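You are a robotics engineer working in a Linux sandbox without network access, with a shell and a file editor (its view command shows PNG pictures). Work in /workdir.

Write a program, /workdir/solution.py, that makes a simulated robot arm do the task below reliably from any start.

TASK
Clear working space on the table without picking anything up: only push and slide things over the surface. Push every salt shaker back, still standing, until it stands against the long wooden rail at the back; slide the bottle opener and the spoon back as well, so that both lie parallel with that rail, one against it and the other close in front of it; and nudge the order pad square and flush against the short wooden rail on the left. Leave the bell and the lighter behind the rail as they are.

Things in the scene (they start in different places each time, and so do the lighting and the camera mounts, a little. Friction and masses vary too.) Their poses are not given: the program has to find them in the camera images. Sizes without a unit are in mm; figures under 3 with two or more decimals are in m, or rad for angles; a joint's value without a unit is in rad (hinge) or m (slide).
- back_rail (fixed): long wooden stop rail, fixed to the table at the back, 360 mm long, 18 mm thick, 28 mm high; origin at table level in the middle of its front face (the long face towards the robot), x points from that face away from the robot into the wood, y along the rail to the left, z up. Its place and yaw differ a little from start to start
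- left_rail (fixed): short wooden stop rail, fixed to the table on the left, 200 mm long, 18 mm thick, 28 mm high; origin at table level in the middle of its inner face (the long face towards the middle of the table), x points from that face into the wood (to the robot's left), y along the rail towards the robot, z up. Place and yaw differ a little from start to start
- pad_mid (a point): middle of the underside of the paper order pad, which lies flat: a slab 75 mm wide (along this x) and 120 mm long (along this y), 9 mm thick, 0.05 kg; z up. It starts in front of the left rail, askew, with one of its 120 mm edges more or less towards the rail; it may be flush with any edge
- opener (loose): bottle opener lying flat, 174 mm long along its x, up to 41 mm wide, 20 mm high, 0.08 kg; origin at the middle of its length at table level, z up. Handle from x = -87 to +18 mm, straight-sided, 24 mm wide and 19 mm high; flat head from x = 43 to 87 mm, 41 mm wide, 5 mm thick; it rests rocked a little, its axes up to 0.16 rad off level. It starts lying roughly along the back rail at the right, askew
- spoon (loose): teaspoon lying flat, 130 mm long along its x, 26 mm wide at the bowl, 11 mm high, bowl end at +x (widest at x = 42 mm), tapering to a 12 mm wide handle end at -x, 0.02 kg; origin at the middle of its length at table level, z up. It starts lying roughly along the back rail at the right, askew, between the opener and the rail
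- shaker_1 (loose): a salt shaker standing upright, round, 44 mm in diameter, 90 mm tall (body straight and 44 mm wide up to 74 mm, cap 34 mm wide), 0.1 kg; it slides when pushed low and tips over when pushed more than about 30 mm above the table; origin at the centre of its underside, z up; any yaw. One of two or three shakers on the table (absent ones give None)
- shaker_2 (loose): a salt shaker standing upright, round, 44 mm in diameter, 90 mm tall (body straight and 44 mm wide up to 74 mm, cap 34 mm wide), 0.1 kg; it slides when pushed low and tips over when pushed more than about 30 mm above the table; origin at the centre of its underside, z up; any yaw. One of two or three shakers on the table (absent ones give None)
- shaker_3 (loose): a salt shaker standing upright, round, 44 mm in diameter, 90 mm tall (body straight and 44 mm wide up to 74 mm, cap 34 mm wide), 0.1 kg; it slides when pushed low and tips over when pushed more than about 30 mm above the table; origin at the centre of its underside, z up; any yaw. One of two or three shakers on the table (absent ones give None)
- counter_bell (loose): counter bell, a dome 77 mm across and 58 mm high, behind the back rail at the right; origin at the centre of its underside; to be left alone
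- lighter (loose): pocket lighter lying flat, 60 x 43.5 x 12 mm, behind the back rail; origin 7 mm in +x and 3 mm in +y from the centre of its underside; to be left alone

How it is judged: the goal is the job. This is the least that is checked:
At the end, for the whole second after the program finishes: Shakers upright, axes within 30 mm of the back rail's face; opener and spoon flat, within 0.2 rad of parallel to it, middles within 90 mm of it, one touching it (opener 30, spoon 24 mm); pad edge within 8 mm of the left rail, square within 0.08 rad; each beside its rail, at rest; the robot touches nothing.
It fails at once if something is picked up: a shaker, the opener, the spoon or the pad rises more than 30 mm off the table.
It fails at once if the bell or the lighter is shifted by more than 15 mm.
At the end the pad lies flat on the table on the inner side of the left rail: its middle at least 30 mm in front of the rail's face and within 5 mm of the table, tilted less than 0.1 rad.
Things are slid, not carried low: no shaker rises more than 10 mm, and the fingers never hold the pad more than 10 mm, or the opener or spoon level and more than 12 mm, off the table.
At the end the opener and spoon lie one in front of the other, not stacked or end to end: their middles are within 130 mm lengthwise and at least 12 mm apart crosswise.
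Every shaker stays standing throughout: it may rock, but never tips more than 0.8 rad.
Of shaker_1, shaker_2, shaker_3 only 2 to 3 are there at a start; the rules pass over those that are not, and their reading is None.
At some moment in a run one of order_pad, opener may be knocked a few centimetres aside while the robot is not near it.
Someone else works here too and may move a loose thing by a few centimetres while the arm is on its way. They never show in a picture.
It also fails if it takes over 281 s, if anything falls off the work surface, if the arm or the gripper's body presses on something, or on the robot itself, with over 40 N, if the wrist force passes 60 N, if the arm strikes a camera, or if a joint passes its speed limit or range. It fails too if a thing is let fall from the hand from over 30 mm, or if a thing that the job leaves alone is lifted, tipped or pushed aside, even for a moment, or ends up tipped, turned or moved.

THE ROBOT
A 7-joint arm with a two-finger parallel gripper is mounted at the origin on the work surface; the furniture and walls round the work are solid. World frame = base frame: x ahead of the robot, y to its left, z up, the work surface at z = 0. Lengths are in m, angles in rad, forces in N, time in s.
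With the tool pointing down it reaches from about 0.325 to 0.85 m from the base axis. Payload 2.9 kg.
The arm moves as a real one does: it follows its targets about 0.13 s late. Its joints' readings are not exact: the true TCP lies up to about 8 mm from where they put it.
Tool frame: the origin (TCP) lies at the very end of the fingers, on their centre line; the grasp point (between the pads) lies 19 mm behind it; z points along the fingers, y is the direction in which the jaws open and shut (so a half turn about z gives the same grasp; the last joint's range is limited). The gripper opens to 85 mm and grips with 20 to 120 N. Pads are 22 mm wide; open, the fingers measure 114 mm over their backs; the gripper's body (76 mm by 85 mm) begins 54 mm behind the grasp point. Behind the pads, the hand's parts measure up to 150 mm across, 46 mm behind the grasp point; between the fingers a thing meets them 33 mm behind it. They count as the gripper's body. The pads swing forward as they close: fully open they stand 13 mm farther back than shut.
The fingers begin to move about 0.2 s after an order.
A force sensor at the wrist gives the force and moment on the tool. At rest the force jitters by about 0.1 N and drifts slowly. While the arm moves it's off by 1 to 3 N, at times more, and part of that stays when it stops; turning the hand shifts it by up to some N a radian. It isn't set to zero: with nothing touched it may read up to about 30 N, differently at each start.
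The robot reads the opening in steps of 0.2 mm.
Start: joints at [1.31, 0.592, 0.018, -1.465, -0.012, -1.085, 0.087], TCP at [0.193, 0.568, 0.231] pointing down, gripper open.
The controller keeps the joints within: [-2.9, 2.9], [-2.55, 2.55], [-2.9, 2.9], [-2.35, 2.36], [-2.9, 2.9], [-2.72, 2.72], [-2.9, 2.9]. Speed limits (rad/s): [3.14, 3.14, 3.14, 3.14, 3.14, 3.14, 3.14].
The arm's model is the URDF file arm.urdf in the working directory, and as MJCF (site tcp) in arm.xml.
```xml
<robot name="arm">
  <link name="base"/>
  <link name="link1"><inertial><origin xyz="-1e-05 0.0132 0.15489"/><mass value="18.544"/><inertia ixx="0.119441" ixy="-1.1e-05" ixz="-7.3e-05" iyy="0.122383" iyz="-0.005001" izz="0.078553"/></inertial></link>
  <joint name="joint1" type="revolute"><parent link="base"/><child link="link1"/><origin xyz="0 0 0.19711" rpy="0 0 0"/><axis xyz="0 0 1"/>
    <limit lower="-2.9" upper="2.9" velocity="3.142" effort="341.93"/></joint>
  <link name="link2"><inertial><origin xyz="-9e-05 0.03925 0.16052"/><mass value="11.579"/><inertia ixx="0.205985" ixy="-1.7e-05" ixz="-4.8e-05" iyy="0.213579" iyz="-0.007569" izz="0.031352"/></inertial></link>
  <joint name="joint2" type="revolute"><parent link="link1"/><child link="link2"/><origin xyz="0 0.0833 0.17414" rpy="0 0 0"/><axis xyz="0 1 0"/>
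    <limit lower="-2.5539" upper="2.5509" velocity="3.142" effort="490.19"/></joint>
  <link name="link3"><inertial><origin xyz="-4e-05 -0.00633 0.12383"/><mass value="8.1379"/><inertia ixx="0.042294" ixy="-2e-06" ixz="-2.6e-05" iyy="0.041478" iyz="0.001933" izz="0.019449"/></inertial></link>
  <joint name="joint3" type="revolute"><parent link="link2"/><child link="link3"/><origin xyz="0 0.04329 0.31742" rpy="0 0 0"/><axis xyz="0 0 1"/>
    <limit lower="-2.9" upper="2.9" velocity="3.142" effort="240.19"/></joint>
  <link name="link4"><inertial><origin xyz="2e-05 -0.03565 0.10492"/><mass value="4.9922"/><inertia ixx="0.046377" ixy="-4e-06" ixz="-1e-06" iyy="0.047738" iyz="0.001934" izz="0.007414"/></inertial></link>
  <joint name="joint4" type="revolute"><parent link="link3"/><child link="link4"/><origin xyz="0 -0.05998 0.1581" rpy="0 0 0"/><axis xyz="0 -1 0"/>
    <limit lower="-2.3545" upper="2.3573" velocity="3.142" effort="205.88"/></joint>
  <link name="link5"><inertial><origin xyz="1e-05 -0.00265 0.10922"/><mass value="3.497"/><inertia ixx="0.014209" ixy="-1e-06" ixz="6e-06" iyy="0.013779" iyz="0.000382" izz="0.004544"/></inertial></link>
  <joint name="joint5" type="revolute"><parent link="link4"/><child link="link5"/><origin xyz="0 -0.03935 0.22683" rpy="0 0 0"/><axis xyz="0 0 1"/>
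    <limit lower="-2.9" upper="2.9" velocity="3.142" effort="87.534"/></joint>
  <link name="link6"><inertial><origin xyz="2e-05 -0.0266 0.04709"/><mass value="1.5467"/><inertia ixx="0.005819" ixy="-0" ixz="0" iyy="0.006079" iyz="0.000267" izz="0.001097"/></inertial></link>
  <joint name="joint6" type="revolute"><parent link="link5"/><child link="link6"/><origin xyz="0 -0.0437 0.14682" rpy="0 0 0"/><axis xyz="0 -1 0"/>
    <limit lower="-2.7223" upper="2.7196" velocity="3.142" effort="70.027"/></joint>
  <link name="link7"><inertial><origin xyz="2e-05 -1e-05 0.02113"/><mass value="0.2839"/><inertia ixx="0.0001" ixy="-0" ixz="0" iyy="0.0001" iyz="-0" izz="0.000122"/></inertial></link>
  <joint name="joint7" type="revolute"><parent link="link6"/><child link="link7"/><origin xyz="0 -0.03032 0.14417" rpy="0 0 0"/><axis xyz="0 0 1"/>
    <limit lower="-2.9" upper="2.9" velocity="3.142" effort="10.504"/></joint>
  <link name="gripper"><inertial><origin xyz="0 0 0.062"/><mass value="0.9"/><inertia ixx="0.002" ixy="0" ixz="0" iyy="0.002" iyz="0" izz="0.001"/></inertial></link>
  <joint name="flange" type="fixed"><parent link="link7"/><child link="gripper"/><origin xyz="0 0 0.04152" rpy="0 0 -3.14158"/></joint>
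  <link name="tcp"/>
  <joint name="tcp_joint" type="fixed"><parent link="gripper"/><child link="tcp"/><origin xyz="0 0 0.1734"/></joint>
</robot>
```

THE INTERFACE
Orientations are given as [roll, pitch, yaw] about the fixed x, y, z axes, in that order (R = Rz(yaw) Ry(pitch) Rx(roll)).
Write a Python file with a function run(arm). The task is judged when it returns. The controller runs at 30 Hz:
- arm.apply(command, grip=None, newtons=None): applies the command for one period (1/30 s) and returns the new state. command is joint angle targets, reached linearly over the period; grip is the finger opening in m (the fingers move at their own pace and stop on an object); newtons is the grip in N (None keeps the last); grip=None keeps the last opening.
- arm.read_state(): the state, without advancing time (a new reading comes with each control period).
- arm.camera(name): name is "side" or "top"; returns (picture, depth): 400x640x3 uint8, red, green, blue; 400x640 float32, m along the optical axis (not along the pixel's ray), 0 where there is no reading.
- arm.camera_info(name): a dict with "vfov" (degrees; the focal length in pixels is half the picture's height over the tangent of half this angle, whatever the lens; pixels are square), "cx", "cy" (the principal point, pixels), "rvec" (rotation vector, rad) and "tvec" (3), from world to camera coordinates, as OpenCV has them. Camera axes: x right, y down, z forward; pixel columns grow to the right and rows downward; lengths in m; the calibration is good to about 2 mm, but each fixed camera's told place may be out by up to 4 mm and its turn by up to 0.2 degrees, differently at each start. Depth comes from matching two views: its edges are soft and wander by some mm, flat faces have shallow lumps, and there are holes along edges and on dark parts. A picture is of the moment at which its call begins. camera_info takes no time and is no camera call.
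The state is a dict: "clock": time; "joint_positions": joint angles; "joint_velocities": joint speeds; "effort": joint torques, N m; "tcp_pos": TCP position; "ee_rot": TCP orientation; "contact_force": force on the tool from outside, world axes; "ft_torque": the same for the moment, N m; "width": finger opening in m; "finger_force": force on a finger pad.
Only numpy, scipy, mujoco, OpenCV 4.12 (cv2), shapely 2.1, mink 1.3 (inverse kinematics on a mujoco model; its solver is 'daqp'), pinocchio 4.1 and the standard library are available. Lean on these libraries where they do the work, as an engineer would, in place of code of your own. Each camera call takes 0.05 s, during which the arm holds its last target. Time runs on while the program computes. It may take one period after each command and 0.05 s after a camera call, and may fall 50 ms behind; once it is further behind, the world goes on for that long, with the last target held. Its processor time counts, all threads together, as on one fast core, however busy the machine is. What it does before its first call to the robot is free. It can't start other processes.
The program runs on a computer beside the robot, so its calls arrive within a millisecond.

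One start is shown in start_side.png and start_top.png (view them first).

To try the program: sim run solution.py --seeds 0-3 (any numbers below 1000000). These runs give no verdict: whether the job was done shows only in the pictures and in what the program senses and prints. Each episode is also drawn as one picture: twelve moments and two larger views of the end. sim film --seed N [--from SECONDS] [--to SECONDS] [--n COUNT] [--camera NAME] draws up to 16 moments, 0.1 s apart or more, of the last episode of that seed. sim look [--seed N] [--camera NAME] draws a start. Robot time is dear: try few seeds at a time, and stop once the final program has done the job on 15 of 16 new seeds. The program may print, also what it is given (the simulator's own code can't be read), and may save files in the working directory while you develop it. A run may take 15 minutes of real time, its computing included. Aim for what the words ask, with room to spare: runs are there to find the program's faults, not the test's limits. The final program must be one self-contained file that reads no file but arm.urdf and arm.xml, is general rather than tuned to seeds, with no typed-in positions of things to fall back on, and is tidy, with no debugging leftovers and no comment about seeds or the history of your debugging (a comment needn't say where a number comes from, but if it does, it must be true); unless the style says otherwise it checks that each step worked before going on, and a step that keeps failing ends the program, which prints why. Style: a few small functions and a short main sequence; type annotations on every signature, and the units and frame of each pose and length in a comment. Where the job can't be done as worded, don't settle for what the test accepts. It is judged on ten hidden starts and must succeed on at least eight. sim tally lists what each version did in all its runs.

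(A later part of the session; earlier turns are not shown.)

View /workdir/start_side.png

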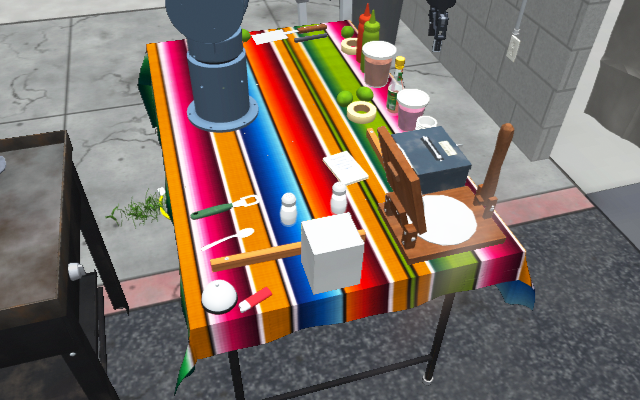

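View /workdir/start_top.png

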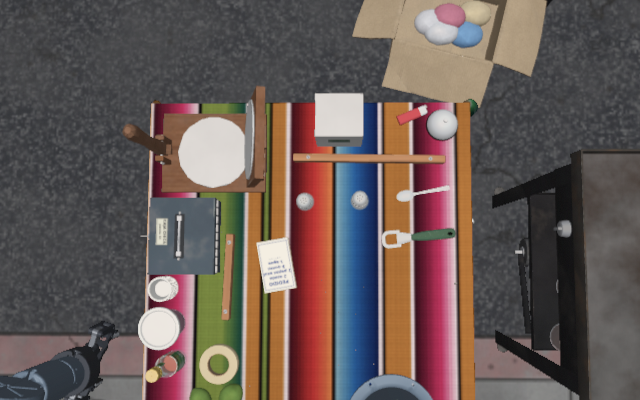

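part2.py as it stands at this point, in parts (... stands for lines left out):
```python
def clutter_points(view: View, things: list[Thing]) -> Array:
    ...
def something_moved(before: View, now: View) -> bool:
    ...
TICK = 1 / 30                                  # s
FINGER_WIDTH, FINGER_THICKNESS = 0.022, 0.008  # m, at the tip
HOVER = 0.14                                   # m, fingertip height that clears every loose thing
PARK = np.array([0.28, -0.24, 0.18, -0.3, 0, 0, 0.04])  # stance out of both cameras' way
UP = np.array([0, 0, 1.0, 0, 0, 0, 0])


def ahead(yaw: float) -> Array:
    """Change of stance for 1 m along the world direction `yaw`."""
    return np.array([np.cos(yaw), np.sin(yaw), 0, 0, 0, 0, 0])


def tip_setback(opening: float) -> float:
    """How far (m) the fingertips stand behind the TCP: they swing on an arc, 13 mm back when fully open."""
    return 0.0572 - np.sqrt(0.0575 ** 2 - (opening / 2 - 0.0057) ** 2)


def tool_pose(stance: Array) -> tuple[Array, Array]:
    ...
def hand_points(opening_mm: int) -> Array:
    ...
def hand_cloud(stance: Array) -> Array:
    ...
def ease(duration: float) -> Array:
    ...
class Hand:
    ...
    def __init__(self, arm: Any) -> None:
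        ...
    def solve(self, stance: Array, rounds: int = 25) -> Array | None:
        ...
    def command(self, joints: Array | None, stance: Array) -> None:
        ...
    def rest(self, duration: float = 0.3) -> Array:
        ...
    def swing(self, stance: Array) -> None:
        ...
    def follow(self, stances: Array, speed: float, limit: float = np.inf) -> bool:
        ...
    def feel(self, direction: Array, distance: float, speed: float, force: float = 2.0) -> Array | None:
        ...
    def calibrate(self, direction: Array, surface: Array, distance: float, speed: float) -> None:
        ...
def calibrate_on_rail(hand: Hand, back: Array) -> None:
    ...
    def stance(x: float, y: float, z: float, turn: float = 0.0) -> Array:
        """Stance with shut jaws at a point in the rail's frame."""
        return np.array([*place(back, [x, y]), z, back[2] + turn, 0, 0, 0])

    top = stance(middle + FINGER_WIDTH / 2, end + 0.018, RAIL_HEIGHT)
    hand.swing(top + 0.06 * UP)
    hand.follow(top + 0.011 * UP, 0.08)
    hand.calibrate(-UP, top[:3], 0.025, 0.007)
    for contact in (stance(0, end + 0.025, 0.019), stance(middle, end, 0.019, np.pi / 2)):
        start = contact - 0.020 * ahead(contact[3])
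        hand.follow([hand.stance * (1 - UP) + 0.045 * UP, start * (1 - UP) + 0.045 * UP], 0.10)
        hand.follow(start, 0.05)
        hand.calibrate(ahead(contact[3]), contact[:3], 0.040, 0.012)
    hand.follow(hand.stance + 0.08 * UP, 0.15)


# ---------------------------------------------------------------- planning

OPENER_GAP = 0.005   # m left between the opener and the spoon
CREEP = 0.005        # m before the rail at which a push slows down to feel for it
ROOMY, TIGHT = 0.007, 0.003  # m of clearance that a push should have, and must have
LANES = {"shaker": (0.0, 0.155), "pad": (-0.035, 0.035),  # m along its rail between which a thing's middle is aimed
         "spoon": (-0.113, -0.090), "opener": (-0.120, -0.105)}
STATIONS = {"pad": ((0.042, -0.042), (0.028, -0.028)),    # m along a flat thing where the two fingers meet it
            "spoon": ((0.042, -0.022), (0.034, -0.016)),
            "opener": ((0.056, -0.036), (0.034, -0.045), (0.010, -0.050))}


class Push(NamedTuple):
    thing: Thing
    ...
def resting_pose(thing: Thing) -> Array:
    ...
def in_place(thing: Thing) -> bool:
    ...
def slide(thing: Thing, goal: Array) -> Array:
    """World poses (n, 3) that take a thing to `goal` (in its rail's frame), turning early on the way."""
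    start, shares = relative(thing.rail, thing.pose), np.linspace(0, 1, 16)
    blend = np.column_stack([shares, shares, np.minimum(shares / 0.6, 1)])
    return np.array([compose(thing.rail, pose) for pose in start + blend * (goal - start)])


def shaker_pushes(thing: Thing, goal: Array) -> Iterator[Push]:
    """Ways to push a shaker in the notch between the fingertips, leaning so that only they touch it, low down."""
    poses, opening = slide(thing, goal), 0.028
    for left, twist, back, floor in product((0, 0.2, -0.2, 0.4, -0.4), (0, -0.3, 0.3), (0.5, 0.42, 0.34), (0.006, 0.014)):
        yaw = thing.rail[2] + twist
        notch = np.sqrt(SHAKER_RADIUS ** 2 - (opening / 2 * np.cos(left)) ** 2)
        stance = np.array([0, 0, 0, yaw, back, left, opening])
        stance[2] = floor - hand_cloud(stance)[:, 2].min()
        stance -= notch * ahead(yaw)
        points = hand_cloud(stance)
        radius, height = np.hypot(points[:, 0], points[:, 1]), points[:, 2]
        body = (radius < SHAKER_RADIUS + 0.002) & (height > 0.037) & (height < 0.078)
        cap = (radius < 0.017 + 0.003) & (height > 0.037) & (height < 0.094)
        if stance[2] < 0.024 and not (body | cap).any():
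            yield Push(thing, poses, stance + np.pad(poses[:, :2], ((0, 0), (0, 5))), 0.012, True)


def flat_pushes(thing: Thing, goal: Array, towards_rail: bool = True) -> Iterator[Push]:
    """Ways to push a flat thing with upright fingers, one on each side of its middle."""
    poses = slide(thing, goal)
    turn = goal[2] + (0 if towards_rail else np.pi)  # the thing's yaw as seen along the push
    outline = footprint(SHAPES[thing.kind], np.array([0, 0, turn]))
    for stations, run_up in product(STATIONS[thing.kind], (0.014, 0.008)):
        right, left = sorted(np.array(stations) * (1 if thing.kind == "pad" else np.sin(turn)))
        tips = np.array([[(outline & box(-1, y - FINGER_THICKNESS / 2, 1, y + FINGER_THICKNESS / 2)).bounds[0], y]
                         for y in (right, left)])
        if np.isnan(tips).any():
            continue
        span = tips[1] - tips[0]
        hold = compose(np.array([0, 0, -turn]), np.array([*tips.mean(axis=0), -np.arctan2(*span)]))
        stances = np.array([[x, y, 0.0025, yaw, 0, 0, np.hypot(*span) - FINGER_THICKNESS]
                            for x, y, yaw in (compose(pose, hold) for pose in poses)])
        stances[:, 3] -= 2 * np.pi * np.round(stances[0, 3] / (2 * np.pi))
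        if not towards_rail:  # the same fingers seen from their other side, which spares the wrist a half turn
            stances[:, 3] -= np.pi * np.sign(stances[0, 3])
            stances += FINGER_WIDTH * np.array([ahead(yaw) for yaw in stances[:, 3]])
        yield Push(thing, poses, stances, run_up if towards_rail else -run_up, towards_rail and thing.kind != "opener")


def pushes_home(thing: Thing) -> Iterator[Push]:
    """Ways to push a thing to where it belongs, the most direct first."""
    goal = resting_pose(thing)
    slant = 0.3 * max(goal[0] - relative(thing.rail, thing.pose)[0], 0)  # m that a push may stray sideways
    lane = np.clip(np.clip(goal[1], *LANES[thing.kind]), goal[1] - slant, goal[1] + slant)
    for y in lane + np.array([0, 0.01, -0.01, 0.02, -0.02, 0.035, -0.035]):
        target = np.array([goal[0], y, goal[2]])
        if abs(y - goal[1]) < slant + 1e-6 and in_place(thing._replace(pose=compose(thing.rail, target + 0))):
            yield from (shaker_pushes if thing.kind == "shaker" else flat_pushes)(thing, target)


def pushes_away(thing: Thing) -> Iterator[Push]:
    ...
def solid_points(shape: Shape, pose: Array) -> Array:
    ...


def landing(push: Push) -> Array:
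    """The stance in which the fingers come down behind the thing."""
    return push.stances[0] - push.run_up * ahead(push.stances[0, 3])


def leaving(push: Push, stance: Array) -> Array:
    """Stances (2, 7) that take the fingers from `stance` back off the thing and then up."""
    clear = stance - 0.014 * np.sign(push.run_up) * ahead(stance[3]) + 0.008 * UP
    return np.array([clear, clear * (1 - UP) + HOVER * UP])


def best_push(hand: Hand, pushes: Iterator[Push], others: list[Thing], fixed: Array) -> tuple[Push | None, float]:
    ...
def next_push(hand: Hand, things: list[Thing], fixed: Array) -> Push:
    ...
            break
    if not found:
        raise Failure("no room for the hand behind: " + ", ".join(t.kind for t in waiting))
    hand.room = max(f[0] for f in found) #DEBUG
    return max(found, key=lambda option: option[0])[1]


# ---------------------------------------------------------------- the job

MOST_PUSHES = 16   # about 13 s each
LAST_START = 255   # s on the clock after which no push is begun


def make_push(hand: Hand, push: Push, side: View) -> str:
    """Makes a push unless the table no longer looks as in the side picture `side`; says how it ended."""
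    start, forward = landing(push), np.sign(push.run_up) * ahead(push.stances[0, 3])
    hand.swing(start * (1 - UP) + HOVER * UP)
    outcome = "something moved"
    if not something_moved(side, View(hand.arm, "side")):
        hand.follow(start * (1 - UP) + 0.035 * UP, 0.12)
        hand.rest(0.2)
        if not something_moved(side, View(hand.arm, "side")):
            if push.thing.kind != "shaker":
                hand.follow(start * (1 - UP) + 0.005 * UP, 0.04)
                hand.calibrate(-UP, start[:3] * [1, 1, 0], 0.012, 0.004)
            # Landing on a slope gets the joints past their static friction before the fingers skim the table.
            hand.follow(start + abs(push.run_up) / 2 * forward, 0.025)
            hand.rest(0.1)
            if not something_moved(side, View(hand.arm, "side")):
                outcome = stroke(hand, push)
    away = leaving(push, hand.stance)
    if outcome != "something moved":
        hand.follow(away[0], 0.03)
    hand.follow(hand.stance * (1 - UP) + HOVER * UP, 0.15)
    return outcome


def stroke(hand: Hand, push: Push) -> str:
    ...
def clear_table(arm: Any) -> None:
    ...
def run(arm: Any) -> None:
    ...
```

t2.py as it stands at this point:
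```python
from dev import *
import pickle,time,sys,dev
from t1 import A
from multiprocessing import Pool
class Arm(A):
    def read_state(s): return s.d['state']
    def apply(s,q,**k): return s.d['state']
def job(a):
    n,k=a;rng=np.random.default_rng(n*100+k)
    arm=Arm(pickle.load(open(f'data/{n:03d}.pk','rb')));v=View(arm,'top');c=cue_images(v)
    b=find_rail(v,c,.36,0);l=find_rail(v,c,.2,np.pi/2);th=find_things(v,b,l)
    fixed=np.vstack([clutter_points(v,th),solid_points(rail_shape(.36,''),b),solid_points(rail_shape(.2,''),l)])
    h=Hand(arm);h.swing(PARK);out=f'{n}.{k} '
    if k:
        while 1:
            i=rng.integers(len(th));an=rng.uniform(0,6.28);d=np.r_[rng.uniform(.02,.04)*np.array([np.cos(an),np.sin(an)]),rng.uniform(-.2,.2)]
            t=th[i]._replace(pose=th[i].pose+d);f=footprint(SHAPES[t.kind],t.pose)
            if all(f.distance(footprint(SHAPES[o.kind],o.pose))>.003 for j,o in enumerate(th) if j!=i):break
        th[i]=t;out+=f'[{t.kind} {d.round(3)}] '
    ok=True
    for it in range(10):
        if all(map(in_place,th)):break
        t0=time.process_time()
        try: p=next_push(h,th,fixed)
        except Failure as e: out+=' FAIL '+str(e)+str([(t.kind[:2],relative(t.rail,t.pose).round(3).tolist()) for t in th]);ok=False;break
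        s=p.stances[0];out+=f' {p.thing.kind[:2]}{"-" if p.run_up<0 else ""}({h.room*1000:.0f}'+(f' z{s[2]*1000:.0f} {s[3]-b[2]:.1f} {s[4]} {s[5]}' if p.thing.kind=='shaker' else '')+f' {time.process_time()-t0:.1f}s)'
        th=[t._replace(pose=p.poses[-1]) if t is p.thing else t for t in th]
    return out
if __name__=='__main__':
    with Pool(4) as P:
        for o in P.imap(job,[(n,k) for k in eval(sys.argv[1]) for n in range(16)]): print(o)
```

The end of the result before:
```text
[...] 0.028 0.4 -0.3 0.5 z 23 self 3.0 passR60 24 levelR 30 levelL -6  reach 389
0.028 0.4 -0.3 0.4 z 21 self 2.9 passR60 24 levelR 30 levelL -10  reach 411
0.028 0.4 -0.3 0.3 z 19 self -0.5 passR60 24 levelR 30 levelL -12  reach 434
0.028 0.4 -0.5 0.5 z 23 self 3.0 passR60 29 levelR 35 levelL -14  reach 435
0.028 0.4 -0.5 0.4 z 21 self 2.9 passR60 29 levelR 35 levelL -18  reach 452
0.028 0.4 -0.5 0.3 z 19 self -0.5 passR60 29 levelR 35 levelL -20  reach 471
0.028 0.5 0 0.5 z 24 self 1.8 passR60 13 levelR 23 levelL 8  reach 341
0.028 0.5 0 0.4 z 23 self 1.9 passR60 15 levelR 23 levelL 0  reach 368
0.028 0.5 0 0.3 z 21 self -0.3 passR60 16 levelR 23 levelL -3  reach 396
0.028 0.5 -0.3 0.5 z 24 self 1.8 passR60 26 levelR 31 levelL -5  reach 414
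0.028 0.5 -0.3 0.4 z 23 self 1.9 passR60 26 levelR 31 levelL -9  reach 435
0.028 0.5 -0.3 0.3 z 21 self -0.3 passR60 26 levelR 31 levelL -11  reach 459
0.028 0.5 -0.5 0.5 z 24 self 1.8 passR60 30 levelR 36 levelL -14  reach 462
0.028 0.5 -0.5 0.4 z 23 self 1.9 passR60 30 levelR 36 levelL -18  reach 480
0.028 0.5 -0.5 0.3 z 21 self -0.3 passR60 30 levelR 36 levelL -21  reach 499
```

```bash
cd /workdir; python - <<'E'
s=open('part2.py').read()
a=s.index('def shaker_pushes');b=s.index('def flat_pushes')
s=s[:a]+'''@cache
def notch_stance(back: float, left: float) -> Array:
    """Stance with a shaker at the origin in the notch between the fingertips, which face along x, as low as is safe."""
    opening = 0.024
    stance = np.array([-np.sqrt(SHAKER_RADIUS ** 2 - (opening / 2 * np.cos(left)) ** 2), 0, 0, 0, back, left, opening])
    return stance + (0.005 - hand_cloud(stance)[:, 2].min()) * UP


def shaker_pushes(thing: Thing, goal: Array) -> Iterator[Push]:
    """Ways to push a shaker with the fingertips alone.

    The wrist leans back to keep the gripper's body off the cap, the more as the arm gains reach,
    and leans or twists sideways to get the finger links past a neighbour.
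    """
    poses = slide(thing, goal)
    sideways = [(0, 0, 0), *[side * np.array(lean) for lean in SIDE_LEANS for side in (1, -1)]]
    for (left, first_twist, last_twist), first_back in product(sideways, (0.50, 0.42, 0.34)):
        stances = []
        for pose, (back, twist) in zip(poses, np.linspace([first_back, first_twist], [0.58, last_twist], len(poses))):
            notch = notch_stance(back, left)
            x, y, yaw = compose(np.array([*pose[:2], thing.rail[2] + twist]), notch[[0, 1, 3]])
            stances.append([x, y, notch[2], yaw, *notch[4:]])
        yield Push(thing, poses, np.array(stances), 0.012, True)


'''+s[b:]
a=s.index('LANES =');b=s.index('STATIONS =')
s=s[:a]+'''LANES = {"shaker": np.array([0.005, 0.079, 0.153]),       # m along its rail: a thing is aimed at the nearest of these
         "pad": np.linspace(-0.035, 0.035, 15), "spoon": np.array([-0.112]), "opener": np.array([-0.118])}
SIDE_LEANS = ((0.15, -0.15, 0), (0.3, -0.15, 0), (0.3, -0.15, -0.12), (0.3, -0.3, 0), (0.3, -0.3, -0.12),
              (0.4, -0.1, 0), (0.3, -0.3, -0.3))          # rad: lean to the left, twist at the start, twist at the end
'''+s[b:]
s=s.replace("lane = np.clip(np.clip(goal[1], *LANES[thing.kind]), goal[1] - slant, goal[1] + slant)","lane = np.clip(min(LANES[thing.kind], key=lambda y: abs(y - goal[1])), goal[1] - slant, goal[1] + slant)")
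s=s.replace("target + 0","target")
open('part2.py','w').write(s)
E
cat part1.py part2.py dbg.py > dev.py; OMP_NUM_THREADS=1 python t2.py [0];  OMP_NUM_THREADS=1 python t2.py "range(1,9)" > o; grep -c . o; grep FAIL o; grep -c 'op-' o
```

```text
0.0  sp(7 0.1s) op(7 0.1s) pa(7 2.7s) FAIL no room for the hand behind: shaker, shaker, shaker[('sh', [-0.134, 0.012, 0.09]), ('sh', [-0.102, 0.15, 0.041]), ('sh', [-0.103, 0.078, 0.029]), ('pa', [-0.038, 0.005, 0.0]), ('op', [-0.051, -0.118, 1.571]), ('sp', [-0.013, -0.112, 1.571])]
1.0  sp(7 0.1s) op(7 0.1s) sh(7 z16 0.0 0.5 0.0 0.1s) sh(7 z12 0.0 0.34 0.0 0.1s) pa(7 0.1s)
2.0  sp(7 0.1s) op(7 0.1s) pa(7 3.0s) sh(4 z22 -0.1 0.5 0.4 3.1s) sh(7 z22 -0.1 0.5 0.4 0.3s) sh(7 z12 0.0 0.34 0.0 0.1s)
3.0  sp(7 0.1s) op(7 0.1s) sh(7 z21 -0.3 0.5 0.3 0.5s) sh(7 z17 -0.1 0.42 0.15 0.2s) pa(7 0.1s)
4.0  sp(7 0.1s) op(7 0.1s) sh(7 z15 0.1 0.34 -0.15 0.2s) sh(7 z14 0.0 0.42 0.0 0.1s) pa(7 0.1s)
5.0  sp(7 0.1s) op(7 0.1s) sh(7 z21 -0.1 0.5 0.3 0.1s) sh(7 z12 0.0 0.34 0.0 0.1s) pa(7 0.1s)
6.0  sp(7 0.1s) op(7 0.1s) pa(7 5.2s) sh(7 z22 -0.1 0.5 0.4 1.4s) sh(7 z16 0.0 0.5 0.0 0.1s)
7.0  sp(7 0.0s) op(7 0.1s) sh(7 z19 -0.1 0.42 0.3 0.6s) sh(7 z21 -0.1 0.5 0.3 0.1s) sh(7 z18 -0.1 0.5 0.15 0.1s) pa(7 0.0s)
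8.0  sp(7 0.0s) op(7 0.0s) sh(7 z21 -0.1 0.5 0.3 0.6s) sh(7 z21 -0.1 0.5 0.3 0.1s) sh(7 z14 0.0 0.42 0.0 0.1s) pa(7 0.0s)
9.0  sp(7 0.0s) op(7 0.0s) pa(7 2.6s) sh(7 z21 -0.1 0.5 0.3 2.6s) sh(7 z19 -0.1 0.42 0.3 0.3s) sh(7 z18 -0.1 0.5 0.15 0.1s)
10.0  sp(7 0.0s) op(7 0.1s) sh(7 z15 0.1 0.34 -0.15 0.2s) sh(7 z18 -0.1 0.5 0.15 0.1s) pa(7 0.1s)
11.0  sp(7 0.0s) op(7 0.0s) sh(7 z16 0.0 0.5 0.0 0.0s) sh(7 z14 0.0 0.42 0.0 0.1s) pa(7 0.0s)
12.0  sp(7 0.0s) op(7 0.0s) pa(7 2.6s) sh(6 z22 -0.1 0.5 0.4 2.6s) sh(7 z21 -0.1 0.5 0.3 0.1s) sh(7 z14 0.0 0.42 0.0 0.1s)
13.0  sp(7 0.0s) op(7 0.0s) pa(7 2.3s) sh(4 z21 -0.1 0.5 0.3 2.3s) sh(7 z21 -0.1 0.5 0.3 0.1s) sh(7 z18 -0.1 0.5 0.15 0.1s)
14.0  sp(7 0.1s) op(7 0.1s) sh(7 z21 -0.1 0.5 0.3 0.2s) sh(7 z22 -0.1 0.5 0.4 0.6s) sh(7 z12 0.0 0.34 0.0 0.1s) pa(7 0.1s)
15.0  sp(7 0.0s) op(7 0.0s) pa(7 2.8s) FAIL no room for the hand behind: shaker, shaker, shaker[('sh', [-0.131, 0.14, 0.091]), ('sh', [-0.093, 0.073, 0.067]), ('sh', [-0.115, 0.009, 0.057]), ('pa', [-0.038, 0.0, 0.0]), ('op', [-0.052, -0.118, 1.571]), ('sp', [-0.013, -0.118, 1.571])]
128
15.1 [spoon [ 0.027 -0.003  0.174]]  sp(7 0.0s) op(7 0.0s) pa(7 2.8s) FAIL no room for the hand behind: shaker, shaker, shaker[('sh', [-0.131, 0.14, 0.091]), ('sh', [-0.093, 0.073, 0.067]), ('sh', [-0.115, 0.009, 0.057]), ('pa', [-0.038, 0.0, 0.0]), ('op', [-0.052, -0.118, 1.571]), ('sp', [-0.013, -0.129, 1.571])]
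0.2 [spoon [-0.011  0.035 -0.163]]  sp(7 0.1s) op(7 0.0s) pa(7 2.6s) FAIL no room for the hand behind: shaker, shaker, shaker[('sh', [-0.134, 0.012, 0.09]), ('sh', [-0.102, 0.15, 0.041]), ('sh', [-0.103, 0.078, 0.029]), ('pa', [-0.038, 0.005, 0.0]), ('op', [-0.051, -0.118, 1.571]), ('sp', [-0.013, -0.103, 1.571])]
7.2 [shaker [0.011 0.03  0.143]]  sp(7 0.0s) op(7 0.1s) pa(7 2.1s) FAIL no room for the hand behind: shaker, shaker, shaker[('sh', [-0.127, 0.103, 0.194]), ('sh', [-0.122, 0.007, 0.04]), ('sh', [-0.099, 0.142, 0.016]), ('pa', [-0.037, -0.02, 0.0]), ('op', [-0.052, -0.118, 1.571]), ('sp', [-0.013, -0.112, 1.571])]
15.2 [shaker [-0.036 -0.011 -0.176]]  sp(7 0.0s) op(7 0.0s) pa(7 3.2s) FAIL no room for the hand behind: shaker, shaker, shaker[('sh', [-0.166, 0.127, -0.084]), ('sh', [-0.093, 0.073, 0.067]), ('sh', [-0.115, 0.009, 0.057]), ('pa', [-0.038, 0.0, 0.0]), ('op', [-0.052, -0.118, 1.571]), ('sp', [-0.013, -0.118, 1.571])]
0.3 [shaker [ 0.024  0.016 -0.008]]  sp(7 0.1s) op(7 0.1s) pa(7 2.8s) FAIL no room for the hand behind: shaker, shaker, shaker[('sh', [-0.111, 0.029, 0.081]), ('sh', [-0.102, 0.15, 0.041]), ('sh', [-0.103, 0.078, 0.029]), ('pa', [-0.038, 0.005, 0.0]), ('op', [-0.051, -0.118, 1.571]), ('sp', [-0.013, -0.112, 1.571])]
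6.3 [shaker [-0.017  0.016 -0.042]]  sp(7 0.0s) op(7 0.0s) pa(7 2.3s) FAIL no room for the hand behind: shaker, shaker[('sh', [-0.103, 0.098, 0.002]), ('sh', [-0.129, 0.151, 0.004]), ('pa', [-0.038, -0.0, 0.0]), ('op', [-0.051, -0.118, 1.571]), ('sp', [-0.013, -0.112, 1.571])]
15.3 [spoon [ 0.025 -0.015  0.144]]  sp(7 0.1s) op(7 0.1s) pa(7 4.2s) FAIL no room for the hand behind: shaker, shaker, shaker[('sh', [-0.131, 0.14, 0.091]), ('sh', [-0.093, 0.073, 0.067]), ('sh', [-0.115, 0.009, 0.057]), ('pa', [-0.038, 0.0, 0.0]), ('op', [-0.052, -0.118, 1.571]), ('sp', [-0.013, -0.14, 1.571])]
0.4 [opener [-0.039 -0.003 -0.168]]  sp(7 0.0s) op(7 0.0s) pa(7 2.6s) FAIL no room for the hand behind: shaker, shaker, shaker[('sh', [-0.134, 0.012, 0.09]), ('sh', [-0.102, 0.15, 0.041]), ('sh', [-0.103, 0.078, 0.029]), ('pa', [-0.038, 0.005, 0.0]), ('op', [-0.051, -0.118, 1.571]), ('sp', [-0.013, -0.112, 1.571])]
15.4 [opener [-0.029 -0.001  0.17 ]]  sp(7 0.0s) op(7 0.0s) pa(7 2.8s) FAIL no room for the hand behind: shaker, shaker, shaker[('sh', [-0.131, 0.14, 0.091]), ('sh', [-0.093, 0.073, 0.067]), ('sh', [-0.115, 0.009, 0.057]), ('pa', [-0.038, 0.0, 0.0]), ('op', [-0.052, -0.118, 1.571]), ('sp', [-0.013, -0.118, 1.571])]
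0.5 [opener [ 0.011 -0.028 -0.086]]  pa(7 3.7s) op-(7 3.8s) sp(7 0.1s) op(7 0.0s) FAIL no room for the hand behind: shaker, shaker, shaker[('sh', [-0.134, 0.012, 0.09]), ('sh', [-0.102, 0.15, 0.041]), ('sh', [-0.103, 0.078, 0.029]), ('pa', [-0.038, 0.005, 0.0]), ('op', [-0.051, -0.126, 1.571]), ('sp', [-0.013, -0.112, 1.571])]
3.5 [shaker [-0.01  -0.027  0.02 ]]  sp(7 0.1s) op(7 0.1s) pa(7 0.8s) FAIL no room for the hand behind: shaker, shaker[('sh', [-0.126, 0.025, 0.0]), ('sh', [-0.08, 0.06, 0.006]), ('pa', [-0.038, -0.03, 0.0]), ('op', [-0.051, -0.118, 1.571]), ('sp', [-0.013, -0.112, 1.571])]
15.5 [pad [-0.034 -0.01   0.099]]  sp(7 0.1s) op(7 0.0s) pa(7 4.6s) FAIL no room for the hand behind: shaker, shaker, shaker[('sh', [-0.131, 0.14, 0.091]), ('sh', [-0.093, 0.073, 0.067]), ('sh', [-0.115, 0.009, 0.057]), ('pa', [-0.037, 0.035, 0.0]), ('op', [-0.052, -0.118, 1.571]), ('sp', [-0.013, -0.118, 1.571])]
0.6 [shaker [-0.015  0.023 -0.05 ]]  sp(7 0.0s) op(7 0.0s) pa(7 3.1s) FAIL no room for the hand behind: shaker, shaker, shaker[('sh', [-0.134, 0.012, 0.09]), ('sh', [-0.102, 0.15, 0.041]), ('sh', [-0.119, 0.1, -0.021]), ('pa', [-0.038, 0.005, 0.0]), ('op', [-0.051, -0.118, 1.571]), ('sp', [-0.013, -0.112, 1.571])]
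12.6 [shaker [ 0.035  0.007 -0.043]]  sp(7 0.0s) op(7 0.0s) pa(7 3.1s) FAIL no room for the hand behind: shaker, shaker, shaker[('sh', [-0.085, 0.009, 0.026]), ('sh', [-0.092, 0.081, 0.045]), ('sh', [-0.108, 0.136, 0.034]), ('pa', [-0.038, -0.03, 0.0]), ('op', [-0.051, -0.118, 1.571]), ('sp', [-0.013, -0.112, 1.571])]
15.6 [shaker [ 0.029 -0.014 -0.044]]  sp(7 0.1s) op(7 0.1s) pa(7 4.1s) FAIL no room for the hand behind: shaker, shaker, shaker[('sh', [-0.131, 0.14, 0.091]), ('sh', [-0.093, 0.073, 0.067]), ('sh', [-0.086, -0.003, 0.014]), ('pa', [-0.038, 0.0, 0.0]), ('op', [-0.052, -0.118, 1.571]), ('sp', [-0.013, -0.118, 1.571])]
0.7 [spoon [ 0.028 -0.021 -0.11 ]]  sp(7 0.1s) op(7 0.0s) pa(7 2.9s) FAIL no room for the hand behind: shaker, shaker, shaker[('sh', [-0.134, 0.012, 0.09]), ('sh', [-0.102, 0.15, 0.041]), ('sh', [-0.103, 0.078, 0.029]), ('pa', [-0.038, 0.005, 0.0]), ('op', [-0.051, -0.118, 1.571]), ('sp', [-0.013, -0.133, 1.571])]
15.7 [pad [-0.024  0.023  0.081]]  sp(7 0.1s) op(7 0.1s) pa(7 3.5s) FAIL no room for the hand behind: shaker, shaker, shaker[('sh', [-0.131, 0.14, 0.091]), ('sh', [-0.093, 0.073, 0.067]), ('sh', [-0.115, 0.009, 0.057]), ('pa', [-0.037, 0.025, 0.0]), ('op', [-0.052, -0.118, 1.571]), ('sp', [-0.013, -0.118, 1.571])]
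0.8 [opener [ 0.026 -0.002  0.115]]  pa(7 4.2s) op-(7 3.4s) sp(7 0.0s) op(7 0.0s) FAIL no room for the hand behind: shaker, shaker, shaker[('sh', [-0.134, 0.012, 0.09]), ('sh', [-0.102, 0.15, 0.041]), ('sh', [-0.103, 0.078, 0.029]), ('pa', [-0.038, 0.005, 0.0]), ('op', [-0.051, -0.118, 1.571]), ('sp', [-0.013, -0.112, 1.571])]
15.8 [shaker [-0.013 -0.016  0.025]]  sp(7 0.0s) op(7 0.0s) pa(7 2.8s) FAIL no room for the hand behind: shaker, shaker, shaker[('sh', [-0.131, 0.14, 0.091]), ('sh', [-0.093, 0.073, 0.067]), ('sh', [-0.128, -0.007, 0.083]), ('pa', [-0.038, 0.0, 0.0]), ('op', [-0.052, -0.118, 1.571]), ('sp', [-0.013, -0.118, 1.571])]
2
```

```bash
cd /workdir; cat > t4.py <<'E'
from t2 import *
for n in 0,15:
    arm=Arm(pickle.load(open(f'data/{n:03d}.pk','rb')));v=View(arm,'top');c=cue_images(v)
    b=find_rail(v,c,.36,0);l=find_rail(v,c,.2,np.pi/2);th=find_things(v,b,l);cl=clutter_points(v,th)
    print(cl[(cl[:,0]<.6)&(cl[:,0]>.45)&(cl[:,1]<.295)&(cl[:,1]>0)&(cl[:,2]>.05)][::10])
    sh=sorted([t for t in th if t.kind=='shaker'],key=lambda t:-t.pose[1]);h=Hand(arm);h.swing(PARK)
    T=[cKDTree(cl)]+[cKDTree(solid_points(SHAPES['shaker'],t.pose)) for t in sh[1:]]
    for p in list(pushes_home(sh[0]))[:45]:
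        if p.stances[0,5]>0 and p.stances[0,4]==.5:
            D=np.array([[t.query(hand_cloud(s))[0].min() for t in T] for s in [*p.stances,*np.linspace(*leaving(p,p.stances[-1]),10)]]);print(p.stances[0,3:6].round(2),p.stances[-1,3].round(2),(D.min(0)*1e3).round(),D.argmin(0),h.solve(landing(p)) is not None)
E
python t4.py
```

```text
[[0.535 0.27  0.055]
 [0.535 0.27  0.14 ]
 [0.535 0.27  0.23 ]
 [0.535 0.275 0.09 ]
 [0.535 0.275 0.14 ]
 [0.535 0.275 0.19 ]
 [0.535 0.275 0.24 ]
 [0.535 0.28  0.085]
 [0.535 0.28  0.135]
 [0.535 0.28  0.185]
 [0.535 0.28  0.235]
 [0.535 0.285 0.08 ]
 [0.535 0.285 0.13 ]
 [0.535 0.285 0.18 ]
 [0.535 0.285 0.23 ]
 [0.535 0.29  0.08 ]
 [0.535 0.29  0.13 ]
 [0.535 0.29  0.18 ]
 [0.535 0.29  0.23 ]
 [0.54  0.27  0.13 ]
 [0.54  0.27  0.22 ]
 [0.54  0.275 0.08 ]
 [0.54  0.275 0.13 ]
 [0.54  0.275 0.18 ]
 [0.54  0.275 0.235]
 [0.54  0.28  0.08 ]
 [0.54  0.28  0.15 ]
 [0.54  0.28  0.215]
 [0.54  0.285 0.06 ]
 [0.54  0.285 0.115]
 [0.54  0.285 0.165]
 [0.54  0.285 0.215]
 [0.54  0.29  0.06 ]
 [0.54  0.29  0.11 ]
 [0.54  0.29  0.16 ]
 [0.54  0.29  0.21 ]
 [0.545 0.27  0.07 ]
 [0.545 0.27  0.15 ]
 [0.545 0.27  0.23 ]
 [0.545 0.275 0.1  ]
 [0.545 0.275 0.16 ]
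 [0.545 0.275 0.215]
 [0.545 0.28  0.065]
 [0.545 0.28  0.15 ]
 [0.545 0.28  0.235]
 [0.545 0.285 0.1  ]
 [0.545 0.285 0.17 ]
 [0.545 0.285 0.235]
 [0.545 0.29  0.08 ]
 [0.545 0.29  0.13 ]
 [0.545 0.29  0.19 ]
 [0.545 0.29  0.25 ]
 [0.55  0.27  0.13 ]
 [0.55  0.27  0.205]
 [0.55  0.275 0.065]
 [0.55  0.275 0.135]
 [0.55  0.275 0.19 ]
 [0.55  0.275 0.245]
 [0.55  0.28  0.1  ]
 [0.55  0.28  0.17 ]
 [0.55  0.28  0.235]
 [0.55  0.285 0.09 ]
 [0.55  0.285 0.145]
 [0.55  0.285 0.195]
 [0.55  0.285 0.245]
 [0.55  0.29  0.09 ]
 [0.55  0.29  0.145]
 [0.55  0.29  0.205]
 [0.555 0.27  0.08 ]
 [0.555 0.27  0.14 ]
 [0.555 0.27  0.2  ]
 [0.555 0.275 0.055]
 [0.555 0.275 0.125]
 [0.555 0.275 0.195]
 [0.555 0.28  0.055]
 [0.555 0.28  0.135]
 [0.555 0.28  0.205]
 [0.555 0.285 0.07 ]
 [0.555 0.285 0.125]
 [0.555 0.285 0.175]
 [0.555 0.285 0.225]
 [0.555 0.29  0.065]
 [0.555 0.29  0.115]
 [0.555 0.29  0.165]
 [0.555 0.29  0.215]
 [0.56  0.27  0.08 ]
 [0.56  0.27  0.15 ]
 [0.56  0.27  0.22 ]
 [0.56  0.275 0.08 ]
 [0.56  0.275 0.14 ]
 [0.56  0.275 0.195]
 [0.56  0.275 0.245]
 [0.56  0.28  0.1  ]
 [0.56  0.28  0.17 ]
 [0.56  0.28  0.235]
 [0.56  0.285 0.095]
 [0.56  0.285 0.16 ]
 [0.56  0.285 0.215]
 [0.56  0.29  0.055]
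 [0.56  0.29  0.105]
 [0.56  0.29  0.155]
 [0.56  0.29  0.215]
 [0.565 0.27  0.09 ]
 [0.565 0.27  0.175]
 [0.565 0.27  0.255]
 [0.565 0.275 0.11 ]
 [0.565 0.275 0.165]
 [0.565 0.275 0.215]
 [0.565 0.28  0.055]
 [0.565 0.28  0.135]
 [0.565 0.28  0.205]
 [0.565 0.285 0.06 ]
 [0.565 0.285 0.12 ]
 [0.565 0.285 0.17 ]
 [0.565 0.285 0.22 ]
 [0.565 0.29  0.06 ]
 [0.565 0.29  0.11 ]
 [0.565 0.29  0.16 ]
 [0.565 0.29  0.21 ]
 [0.57  0.27  0.06 ]
 [0.57  0.27  0.15 ]
 [0.57  0.27  0.235]
 [0.57  0.275 0.1  ]
 [0.57  0.275 0.17 ]
 [0.57  0.275 0.23 ]
 [0.57  0.28  0.08 ]
 [0.57  0.28  0.16 ]
 [0.57  0.28  0.24 ]
 [0.57  0.285 0.1  ]
 [0.57  0.285 0.17 ]
 [0.57  0.285 0.23 ]
 [0.57  0.29  0.075]
 [0.57  0.29  0.13 ]
 [0.57  0.29  0.18 ]
 [0.57  0.29  0.23 ]
 [0.575 0.275 0.09 ]
 [0.575 0.275 0.145]
 [0.575 0.275 0.195]
 [0.575 0.275 0.245]
 [0.575 0.28  0.1  ]
 [0.575 0.28  0.16 ]
 [0.575 0.28  0.225]
 [0.575 0.285 0.065]
 [0.575 0.285 0.13 ]
 [0.575 0.285 0.18 ]
 [0.575 0.285 0.23 ]
 [0.575 0.29  0.08 ]
 [0.575 0.29  0.135]
 [0.575 0.29  0.19 ]
 [0.575 0.29  0.24 ]
 [0.58  0.275 0.105]
 [0.58  0.275 0.17 ]
 [0.58  0.275 0.225]
 [0.58  0.28  0.07 ]
 [0.58  0.28  0.135]
 [0.58  0.28  0.2  ]
 [0.58  0.28  0.255]
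 [0.58  0.285 0.105]
 [0.58  0.285 0.165]
 [0.58  0.285 0.225]
 [0.58  0.29  0.07 ]
 [0.58  0.29  0.125]
 [0.58  0.29  0.175]
 [0.58  0.29  0.225]
 [0.585 0.275 0.08 ]
 [0.585 0.275 0.16 ]
 [0.585 0.275 0.245]
 [0.585 0.28  0.1  ]
 [0.585 0.28  0.16 ]
 [0.585 0.28  0.215]
 [0.585 0.28  0.265]
 [0.585 0.285 0.125]
 [0.585 0.285 0.195]
 [0.585 0.285 0.255]
 [0.585 0.29  0.105]
 [0.585 0.29  0.155]
 [0.585 0.29  0.205]
 [0.585 0.29  0.255]
 [0.59  0.275 0.11 ]
 [0.59  0.275 0.165]
 [0.59  0.275 0.215]
 [0.59  0.28  0.055]
 [0.59  0.28  0.125]
 [0.59  0.28  0.2  ]
 [0.59  0.28  0.255]
 [0.59  0.285 0.11 ]
 [0.59  0.285 0.17 ]
 [0.59  0.285 0.24 ]
 [0.59  0.29  0.09 ]
 [0.59  0.29  0.155]
 [0.59  0.29  0.215]
 [0.595 0.27  0.06 ]
 [0.595 0.27  0.15 ]
 [0.595 0.27  0.235]
 [0.595 0.275 0.1  ]
 [0.595 0.275 0.155]
 [0.595 0.275 0.205]
 [0.595 0.275 0.255]
 [0.595 0.28  0.125]
 [0.595 0.28  0.205]
 [0.595 0.285 0.06 ]
 [0.595 0.285 0.135]
 [0.595 0.285 0.2  ]
 [0.595 0.29  0.055]
 [0.595 0.29  0.125]
 [0.595 0.29  0.18 ]
 [0.595 0.29  0.23 ]]
[-0.2   0.5   0.15] -0.05 [ 2.  2. 66.] [15 15 16] True
[-0.2  0.5  0.3] -0.05 [ 1. 13. 79.] [16 15 16] True
[-0.2  0.5  0.3] -0.17 [ 1. 23. 89.] [25 15 11] True
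[-0.35  0.5   0.3 ] -0.05 [ 1. 13. 79.] [16 15 16] True
[-0.35  0.5   0.3 ] -0.17 [ 1. 23. 90.] [13 15 15] True
[-0.15  0.5   0.4 ] -0.05 [ 2. 20. 88.] [15 15 16] True
[-0.35  0.5   0.3 ] -0.35 [  0.  36. 101.] [21 10  4] True
[[0.53  0.285 0.06 ]
 [0.53  0.285 0.14 ]
 [0.53  0.285 0.225]
 [0.53  0.29  0.105]
 [0.53  0.29  0.175]
 [0.535 0.275 0.095]
 [0.535 0.275 0.18 ]
 [0.535 0.28  0.055]
 [0.535 0.28  0.105]
 [0.535 0.28  0.155]
 [0.535 0.28  0.205]
 [0.535 0.28  0.255]
 [0.535 0.285 0.1  ]
 [0.535 0.285 0.15 ]
 [0.535 0.285 0.2  ]
 [0.535 0.285 0.25 ]
 [0.535 0.29  0.09 ]
 [0.535 0.29  0.14 ]
 [0.535 0.29  0.19 ]
 [0.535 0.29  0.245]
 [0.54  0.275 0.125]
 [0.54  0.275 0.21 ]
 [0.54  0.28  0.08 ]
 [0.54  0.28  0.13 ]
 [0.54  0.28  0.18 ]
 [0.54  0.28  0.23 ]
 [0.54  0.285 0.07 ]
 [0.54  0.285 0.12 ]
 [0.54  0.285 0.17 ]
 [0.54  0.285 0.22 ]
 [0.54  0.29  0.07 ]
 [0.54  0.29  0.15 ]
 [0.54  0.29  0.23 ]
 [0.545 0.275 0.1  ]
 [0.545 0.275 0.17 ]
 [0.545 0.275 0.225]
 [0.545 0.28  0.085]
 [0.545 0.28  0.14 ]
 [0.545 0.28  0.195]
 [0.545 0.28  0.245]
 [0.545 0.285 0.095]
 [0.545 0.285 0.16 ]
 [0.545 0.285 0.215]
 [0.545 0.29  0.06 ]
 [0.545 0.29  0.135]
 [0.545 0.29  0.22 ]
 [0.55  0.275 0.1  ]
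 [0.55  0.275 0.17 ]
 [0.55  0.275 0.235]
 [0.55  0.28  0.095]
 [0.55  0.28  0.145]
 [0.55  0.28  0.195]
 [0.55  0.28  0.245]
 [0.55  0.285 0.095]
 [0.55  0.285 0.15 ]
 [0.55  0.285 0.205]
 [0.55  0.285 0.255]
 [0.55  0.29  0.12 ]
 [0.55  0.29  0.205]
 [0.555 0.275 0.085]
 [0.555 0.275 0.145]
 [0.555 0.275 0.2  ]
 [0.555 0.275 0.25 ]
 [0.555 0.28  0.11 ]
 [0.555 0.28  0.17 ]
 [0.555 0.28  0.225]
 [0.555 0.285 0.065]
 [0.555 0.285 0.135]
 [0.555 0.285 0.19 ]
 [0.555 0.285 0.245]
 [0.555 0.29  0.09 ]
 [0.555 0.29  0.145]
 [0.555 0.29  0.195]
 [0.555 0.29  0.245]
 [0.56  0.275 0.09 ]
 [0.56  0.275 0.14 ]
 [0.56  0.275 0.19 ]
 [0.56  0.275 0.24 ]
 [0.56  0.28  0.095]
 [0.56  0.28  0.16 ]
 [0.56  0.28  0.22 ]
 [0.56  0.285 0.06 ]
 [0.56  0.285 0.125]
 [0.56  0.285 0.185]
 [0.56  0.285 0.24 ]
 [0.56  0.29  0.09 ]
 [0.56  0.29  0.16 ]
 [0.56  0.29  0.22 ]
 [0.565 0.275 0.07 ]
 [0.565 0.275 0.12 ]
 [0.565 0.275 0.17 ]
 [0.565 0.275 0.22 ]
 [0.565 0.28  0.06 ]
 [0.565 0.28  0.135]
 [0.565 0.28  0.195]
 [0.565 0.28  0.255]
 [0.565 0.285 0.105]
 [0.565 0.285 0.18 ]
 [0.565 0.285 0.24 ]
 [0.565 0.29  0.105]
 [0.565 0.29  0.195]
 [0.57  0.27  0.07 ]
 [0.57  0.27  0.16 ]
 [0.57  0.27  0.245]
 [0.57  0.275 0.095]
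 [0.57  0.275 0.145]
 [0.57  0.275 0.195]
 [0.57  0.275 0.245]
 [0.57  0.28  0.085]
 [0.57  0.28  0.135]
 [0.57  0.28  0.185]
 [0.57  0.28  0.24 ]
 [0.57  0.285 0.1  ]
 [0.57  0.285 0.155]
 [0.57  0.285 0.21 ]
 [0.57  0.285 0.26 ]
 [0.57  0.29  0.12 ]
 [0.57  0.29  0.19 ]
 [0.57  0.29  0.245]
 [0.575 0.27  0.125]
 [0.575 0.27  0.21 ]
 [0.575 0.275 0.09 ]
 [0.575 0.275 0.15 ]
 [0.575 0.275 0.21 ]
 [0.575 0.275 0.26 ]
 [0.575 0.28  0.115]
 [0.575 0.28  0.19 ]
 [0.575 0.28  0.25 ]
 [0.575 0.285 0.105]
 [0.575 0.285 0.175]
 [0.575 0.285 0.23 ]
 [0.575 0.29  0.08 ]
 [0.575 0.29  0.14 ]
 [0.575 0.29  0.19 ]
 [0.575 0.29  0.24 ]
 [0.58  0.27  0.095]
 [0.58  0.27  0.155]
 [0.58  0.27  0.21 ]
 [0.58  0.275 0.065]
 [0.58  0.275 0.115]
 [0.58  0.275 0.165]
 [0.58  0.275 0.215]
 [0.58  0.28  0.055]
 [0.58  0.28  0.105]
 [0.58  0.28  0.155]
 [0.58  0.28  0.24 ]
 [0.58  0.285 0.09 ]
 [0.58  0.285 0.14 ]
 [0.58  0.285 0.205]
 [0.58  0.285 0.255]
 [0.58  0.29  0.13 ]
 [0.58  0.29  0.215]
 [0.585 0.27  0.085]
 [0.585 0.27  0.14 ]
 [0.585 0.27  0.19 ]
 [0.585 0.27  0.24 ]
 [0.585 0.275 0.085]
 [0.585 0.275 0.135]
 [0.585 0.275 0.185]
 [0.585 0.275 0.235]
 [0.585 0.28  0.09 ]
 [0.585 0.28  0.165]
 [0.585 0.28  0.24 ]
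 [0.585 0.285 0.09 ]
 [0.585 0.285 0.155]
 [0.585 0.285 0.225]
 [0.585 0.29  0.085]
 [0.585 0.29  0.145]
 [0.585 0.29  0.2  ]
 [0.585 0.29  0.25 ]
 [0.59  0.27  0.115]
 [0.59  0.27  0.185]
 [0.59  0.27  0.245]
 [0.59  0.275 0.095]
 [0.59  0.275 0.145]
 [0.59  0.275 0.195]
 [0.59  0.275 0.245]
 [0.59  0.28  0.105]
 [0.59  0.28  0.18 ]
 [0.59  0.28  0.25 ]
 [0.59  0.285 0.11 ]
 [0.59  0.285 0.185]
 [0.59  0.285 0.245]
 [0.59  0.29  0.105]
 [0.59  0.29  0.16 ]
 [0.59  0.29  0.215]
 [0.595 0.27  0.065]
 [0.595 0.27  0.145]
 [0.595 0.27  0.225]
 [0.595 0.275 0.1  ]
 [0.595 0.275 0.155]
 [0.595 0.275 0.205]
 [0.595 0.275 0.255]
 [0.595 0.28  0.11 ]
 [0.595 0.28  0.185]
 [0.595 0.28  0.245]
 [0.595 0.285 0.105]
 [0.595 0.285 0.185]
 [0.595 0.285 0.26 ]
 [0.595 0.29  0.115]
 [0.595 0.29  0.175]
 [0.595 0.29  0.23 ]]
[-0.19  0.5   0.15] -0.04 [ 2.  8. 67.] [15 15 15] True
[-0.19  0.5   0.3 ] -0.04 [ 1. 20. 80.] [25 15 15] True
[-0.19  0.5   0.3 ] -0.16 [ 0. 30. 90.] [16 15 13] True
[-0.34  0.5   0.3 ] -0.04 [ 1. 20. 80.] [25 15 15] True
[-0.34  0.5   0.3 ] -0.16 [ 0. 30. 91.] [16 15 15] True
[-0.14  0.5   0.4 ] -0.04 [ 0. 27. 88.] [21 15 14] True
[-0.34  0.5   0.3 ] -0.34 [  0.  40. 100.] [20 11  7] True
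```

```bash
cd /workdir; python - <<'E'
s=open('part2.py').read()
a=s.index('def leaving');b=s.index('# ---------------------------------------------------------------- the job')
s=s[:a]+'''def backed_off(push: Push, stance: Array) -> Array:
    """The stance just clear of the thing after pushing it as far as `stance`."""
    return stance - 0.012 * np.sign(push.run_up) * ahead(stance[3]) + 0.008 * UP


def clear_parts(pushes: Iterator[Push], others: list[Thing], fixed: Array, room: float) -> Iterator[tuple[Push, bool]]:
    """Each push, cut short where the hand comes within `room` m of `others` or `fixed` points, and whether it is whole.

    Obstacles are solid down to the table, so the way down and the way up need no check of their own.
    """
    tree = cKDTree(np.vstack([fixed, *[solid_points(SHAPES[t.kind], t.pose) for t in others]]))
    taken = shapely.union_all([footprint(SHAPES[t.kind], t.pose) for t in others])

    @cache
    def thing_clear(kind: str, *pose: float) -> bool:
        return taken.distance(footprint(SHAPES[kind], np.array(pose))) > room / 3

    def hand_clear(stance: Array) -> bool:
        return np.isinf(tree.query(hand_cloud(stance), distance_upper_bound=room)[0]).all()

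    for push in pushes:
        if not hand_clear(landing(push)):
            continue
        count = 1
        while count < len(push.poses) and thing_clear(push.thing.kind, *push.poses[count]) \\
                and hand_clear(push.stances[count]):
            count += 1
        if count > 1 and hand_clear(backed_off(push, push.stances[count - 1])):
            whole = count == len(push.poses)
            yield push._replace(poses=push.poses[:count], stances=push.stances[:count],
                                to_rail=push.to_rail and whole), whole


def reachable(hand: Hand, push: Push) -> bool:
    nearest = landing(push) if push.run_up > 0 else backed_off(push, push.stances[-1])
    nearest = nearest - 0.004 * ahead(nearest[3])
    return all(hand.solve(at_height(nearest, z)) is not None for z in (HOVER, nearest[2]))


def next_push(hand: Hand, things: list[Thing], fixed: Array) -> Push:
    """The push to make now; `fixed` holds world points (n, 3) on the rails and the clutter.

    A whole push if there is room for one, else the longest part of one that gets a shaker on.
    """
    order = ["spoon", "opener", "shaker", "pad"]
    waiting = sorted((t for t in things if not in_place(t)), key=lambda t: (order.index(t.kind), -t.pose[1]))
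    options = [(thing, pushes_home) for thing in waiting]
    if waiting[0].kind == "spoon":  # the opener waits, and gives way if the fingers cannot get behind the spoon
        opener = next(t for t in things if t.kind == "opener")
        options = [options[0], (opener, pushes_away), *[o for o in options[1:] if o[0] is not opener]]
    for room in (ROOMY, TIGHT):
        best, best_gain = None, 0.015
        for thing, pushes in options:
            needed = TIGHT if thing.kind == "spoon" else room
            for push, whole in clear_parts(pushes(thing), [t for t in things if t is not thing], fixed, needed):
                gain = np.linalg.norm(push.poses[-1, :2] - push.poses[0, :2])
                if (whole or (thing.kind == "shaker" and gain > best_gain)) and reachable(hand, push):
                    hand.room = room #DEBUG
                    if whole:
                        return push
                    best, best_gain = push, gain
        if best is not None:
            return best
    raise Failure("no room for the hand behind: " + ", ".join(t.kind for t in waiting))


'''+s[b:]
s=s.replace("ROOMY, TIGHT = 0.007, 0.003","ROOMY, TIGHT = 0.008, 0.004")
s=s.replace('''def tip_setback''','''def at_height(stance: Array, z: float) -> Array:
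    """The same stance with the fingertips `z` m above the table."""
    return stance + (z - stance[2]) * UP


def tip_setback''')
import re
s=re.sub(r'([\w.]+) \* \(1 - UP\) \+ ([\w.]+) \* UP',r'at_height(\1, \2)',s)
s=s.replace("    away = leaving(push, hand.stance)\n","").replace("hand.follow(away[0], 0.03)","hand.follow(backed_off(push, hand.stance), 0.03)")
s=s.replace("(0.50, 0.42, 0.34)","(0.54, 0.44, 0.36)")
open('part2.py','w').write(s)
s=open('t2.py').read().replace("range(10)","range(16)").replace("""{"-" if p.run_up<0 else ""}(""","""{"-" if p.run_up<0 else ""}{"~" if p.thing.kind=="shaker" and not p.to_rail else ""}(""")
open('t2.py','w').write(s)
E
cat part1.py part2.py dbg.py > dev.py; export OMP_NUM_THREADS=1; python t2.py [0];  python t2.py "range(1,9)" > o; grep -c . o; grep FAIL o; grep -c 'op-' o
```

```text
0.0  sp(8 0.0s) op(8 0.1s) pa(8 3.6s) sh~(8 z22 -0.3 0.54 0.3 2.7s) sh~(8 z22 -0.1 0.54 0.3 2.6s) sh(8 z19 -0.1 0.54 0.15 0.3s) sh(8 z18 0.1 0.36 -0.3 0.2s) sh(8 z16 0.0 0.54 0.0 0.0s)
1.0  sp(8 0.0s) op(8 0.0s) sh(8 z16 0.0 0.54 0.0 0.0s) sh(8 z13 0.0 0.36 0.0 0.1s) pa(8 0.0s)
2.0  sp(8 0.1s) op(8 0.1s) pa(8 2.8s) sh~(8 z23 -0.1 0.54 0.4 2.2s) sh~(8 z19 -0.1 0.54 0.15 1.9s) sh(8 z19 -0.1 0.54 0.15 0.0s) sh(8 z22 -0.1 0.54 0.3 0.1s) sh(8 z19 -0.1 0.54 0.15 0.1s)
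3.0  sp(8 0.0s) op(8 0.0s) sh(8 z22 -0.3 0.54 0.3 0.3s) sh(8 z17 -0.1 0.44 0.15 0.1s) pa(8 0.0s)
4.0  sp(8 0.0s) op(8 0.0s) sh(8 z19 -0.1 0.54 0.15 1.4s) sh(8 z13 0.0 0.36 0.0 0.1s) pa(8 0.0s)
5.0  sp(8 0.0s) op(8 0.0s) sh(8 z22 -0.1 0.54 0.3 0.1s) sh(8 z13 0.0 0.36 0.0 0.1s) pa(8 0.0s)
6.0  sp(8 0.0s) op(8 0.0s) pa(8 1.7s) sh~(8 z23 -0.1 0.54 0.4 2.3s) sh(8 z16 0.0 0.54 0.0 0.1s) sh(8 z16 0.0 0.54 0.0 0.0s)
7.0  sp(8 0.0s) op(8 0.0s) pa(8 2.3s) sh~(8 z23 -0.1 0.54 0.4 2.5s) sh~(8 z22 -0.1 0.54 0.3 3.1s) sh(8 z19 -0.1 0.54 0.15 0.1s) sh(8 z22 -0.1 0.54 0.3 0.1s) sh(8 z19 -0.1 0.54 0.15 0.1s)
8.0  sp(8 0.0s) op(8 0.0s) sh(8 z22 -0.1 0.54 0.3 0.5s) sh(8 z22 -0.1 0.54 0.3 0.1s) sh(8 z13 0.0 0.36 0.0 0.1s) pa(8 0.0s)
9.0  sp(8 0.0s) op(8 0.1s) pa(8 3.1s) sh~(8 z19 -0.1 0.54 0.15 3.2s) sh~(8 z22 -0.1 0.54 0.3 2.4s) sh(8 z23 -0.1 0.54 0.4 1.1s) sh(8 z16 0.0 0.54 0.0 0.0s) sh(8 z14 0.0 0.44 0.0 0.1s)
10.0  sp(8 0.0s) op(8 0.0s) sh(8 z16 0.0 0.54 0.0 0.8s) sh(8 z19 -0.1 0.54 0.15 0.1s) pa(8 0.0s)
11.0  sp(8 0.0s) op(8 0.0s) sh(8 z16 0.0 0.54 0.0 0.0s) sh(8 z14 0.0 0.44 0.0 0.0s) pa(8 0.0s)
12.0  sp(8 0.0s) op(8 0.0s) pa(8 3.0s) sh~(8 z23 -0.1 0.54 0.4 2.1s) sh(8 z22 -0.1 0.54 0.3 0.2s) sh(8 z16 0.0 0.54 0.0 0.0s) sh(8 z13 0.0 0.36 0.0 0.1s)
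13.0  sp(8 0.0s) op(8 0.0s) pa(8 2.4s) sh~(8 z23 -0.1 0.54 0.4 2.3s) sh~(8 z22 -0.1 0.54 0.3 2.1s) sh(8 z19 -0.1 0.54 0.15 0.1s) sh(8 z22 -0.1 0.54 0.3 0.1s) sh(8 z19 -0.1 0.54 0.15 0.1s)
14.0  sp(8 0.0s) op(8 0.0s) sh(8 z19 -0.1 0.54 0.15 0.5s) sh(8 z23 -0.1 0.54 0.4 0.5s) sh(8 z19 -0.1 0.54 0.15 0.1s) pa(8 0.1s)
15.0  sp(8 0.0s) op(8 0.0s) pa(8 3.8s) sh~(8 z22 -0.1 0.54 0.3 2.8s) sh~(8 z22 -0.1 0.54 0.3 2.0s) sh(8 z19 -0.1 0.54 0.15 0.3s) sh(8 z18 0.1 0.36 -0.3 0.3s) sh(8 z16 0.0 0.54 0.0 0.0s)
128
2
```

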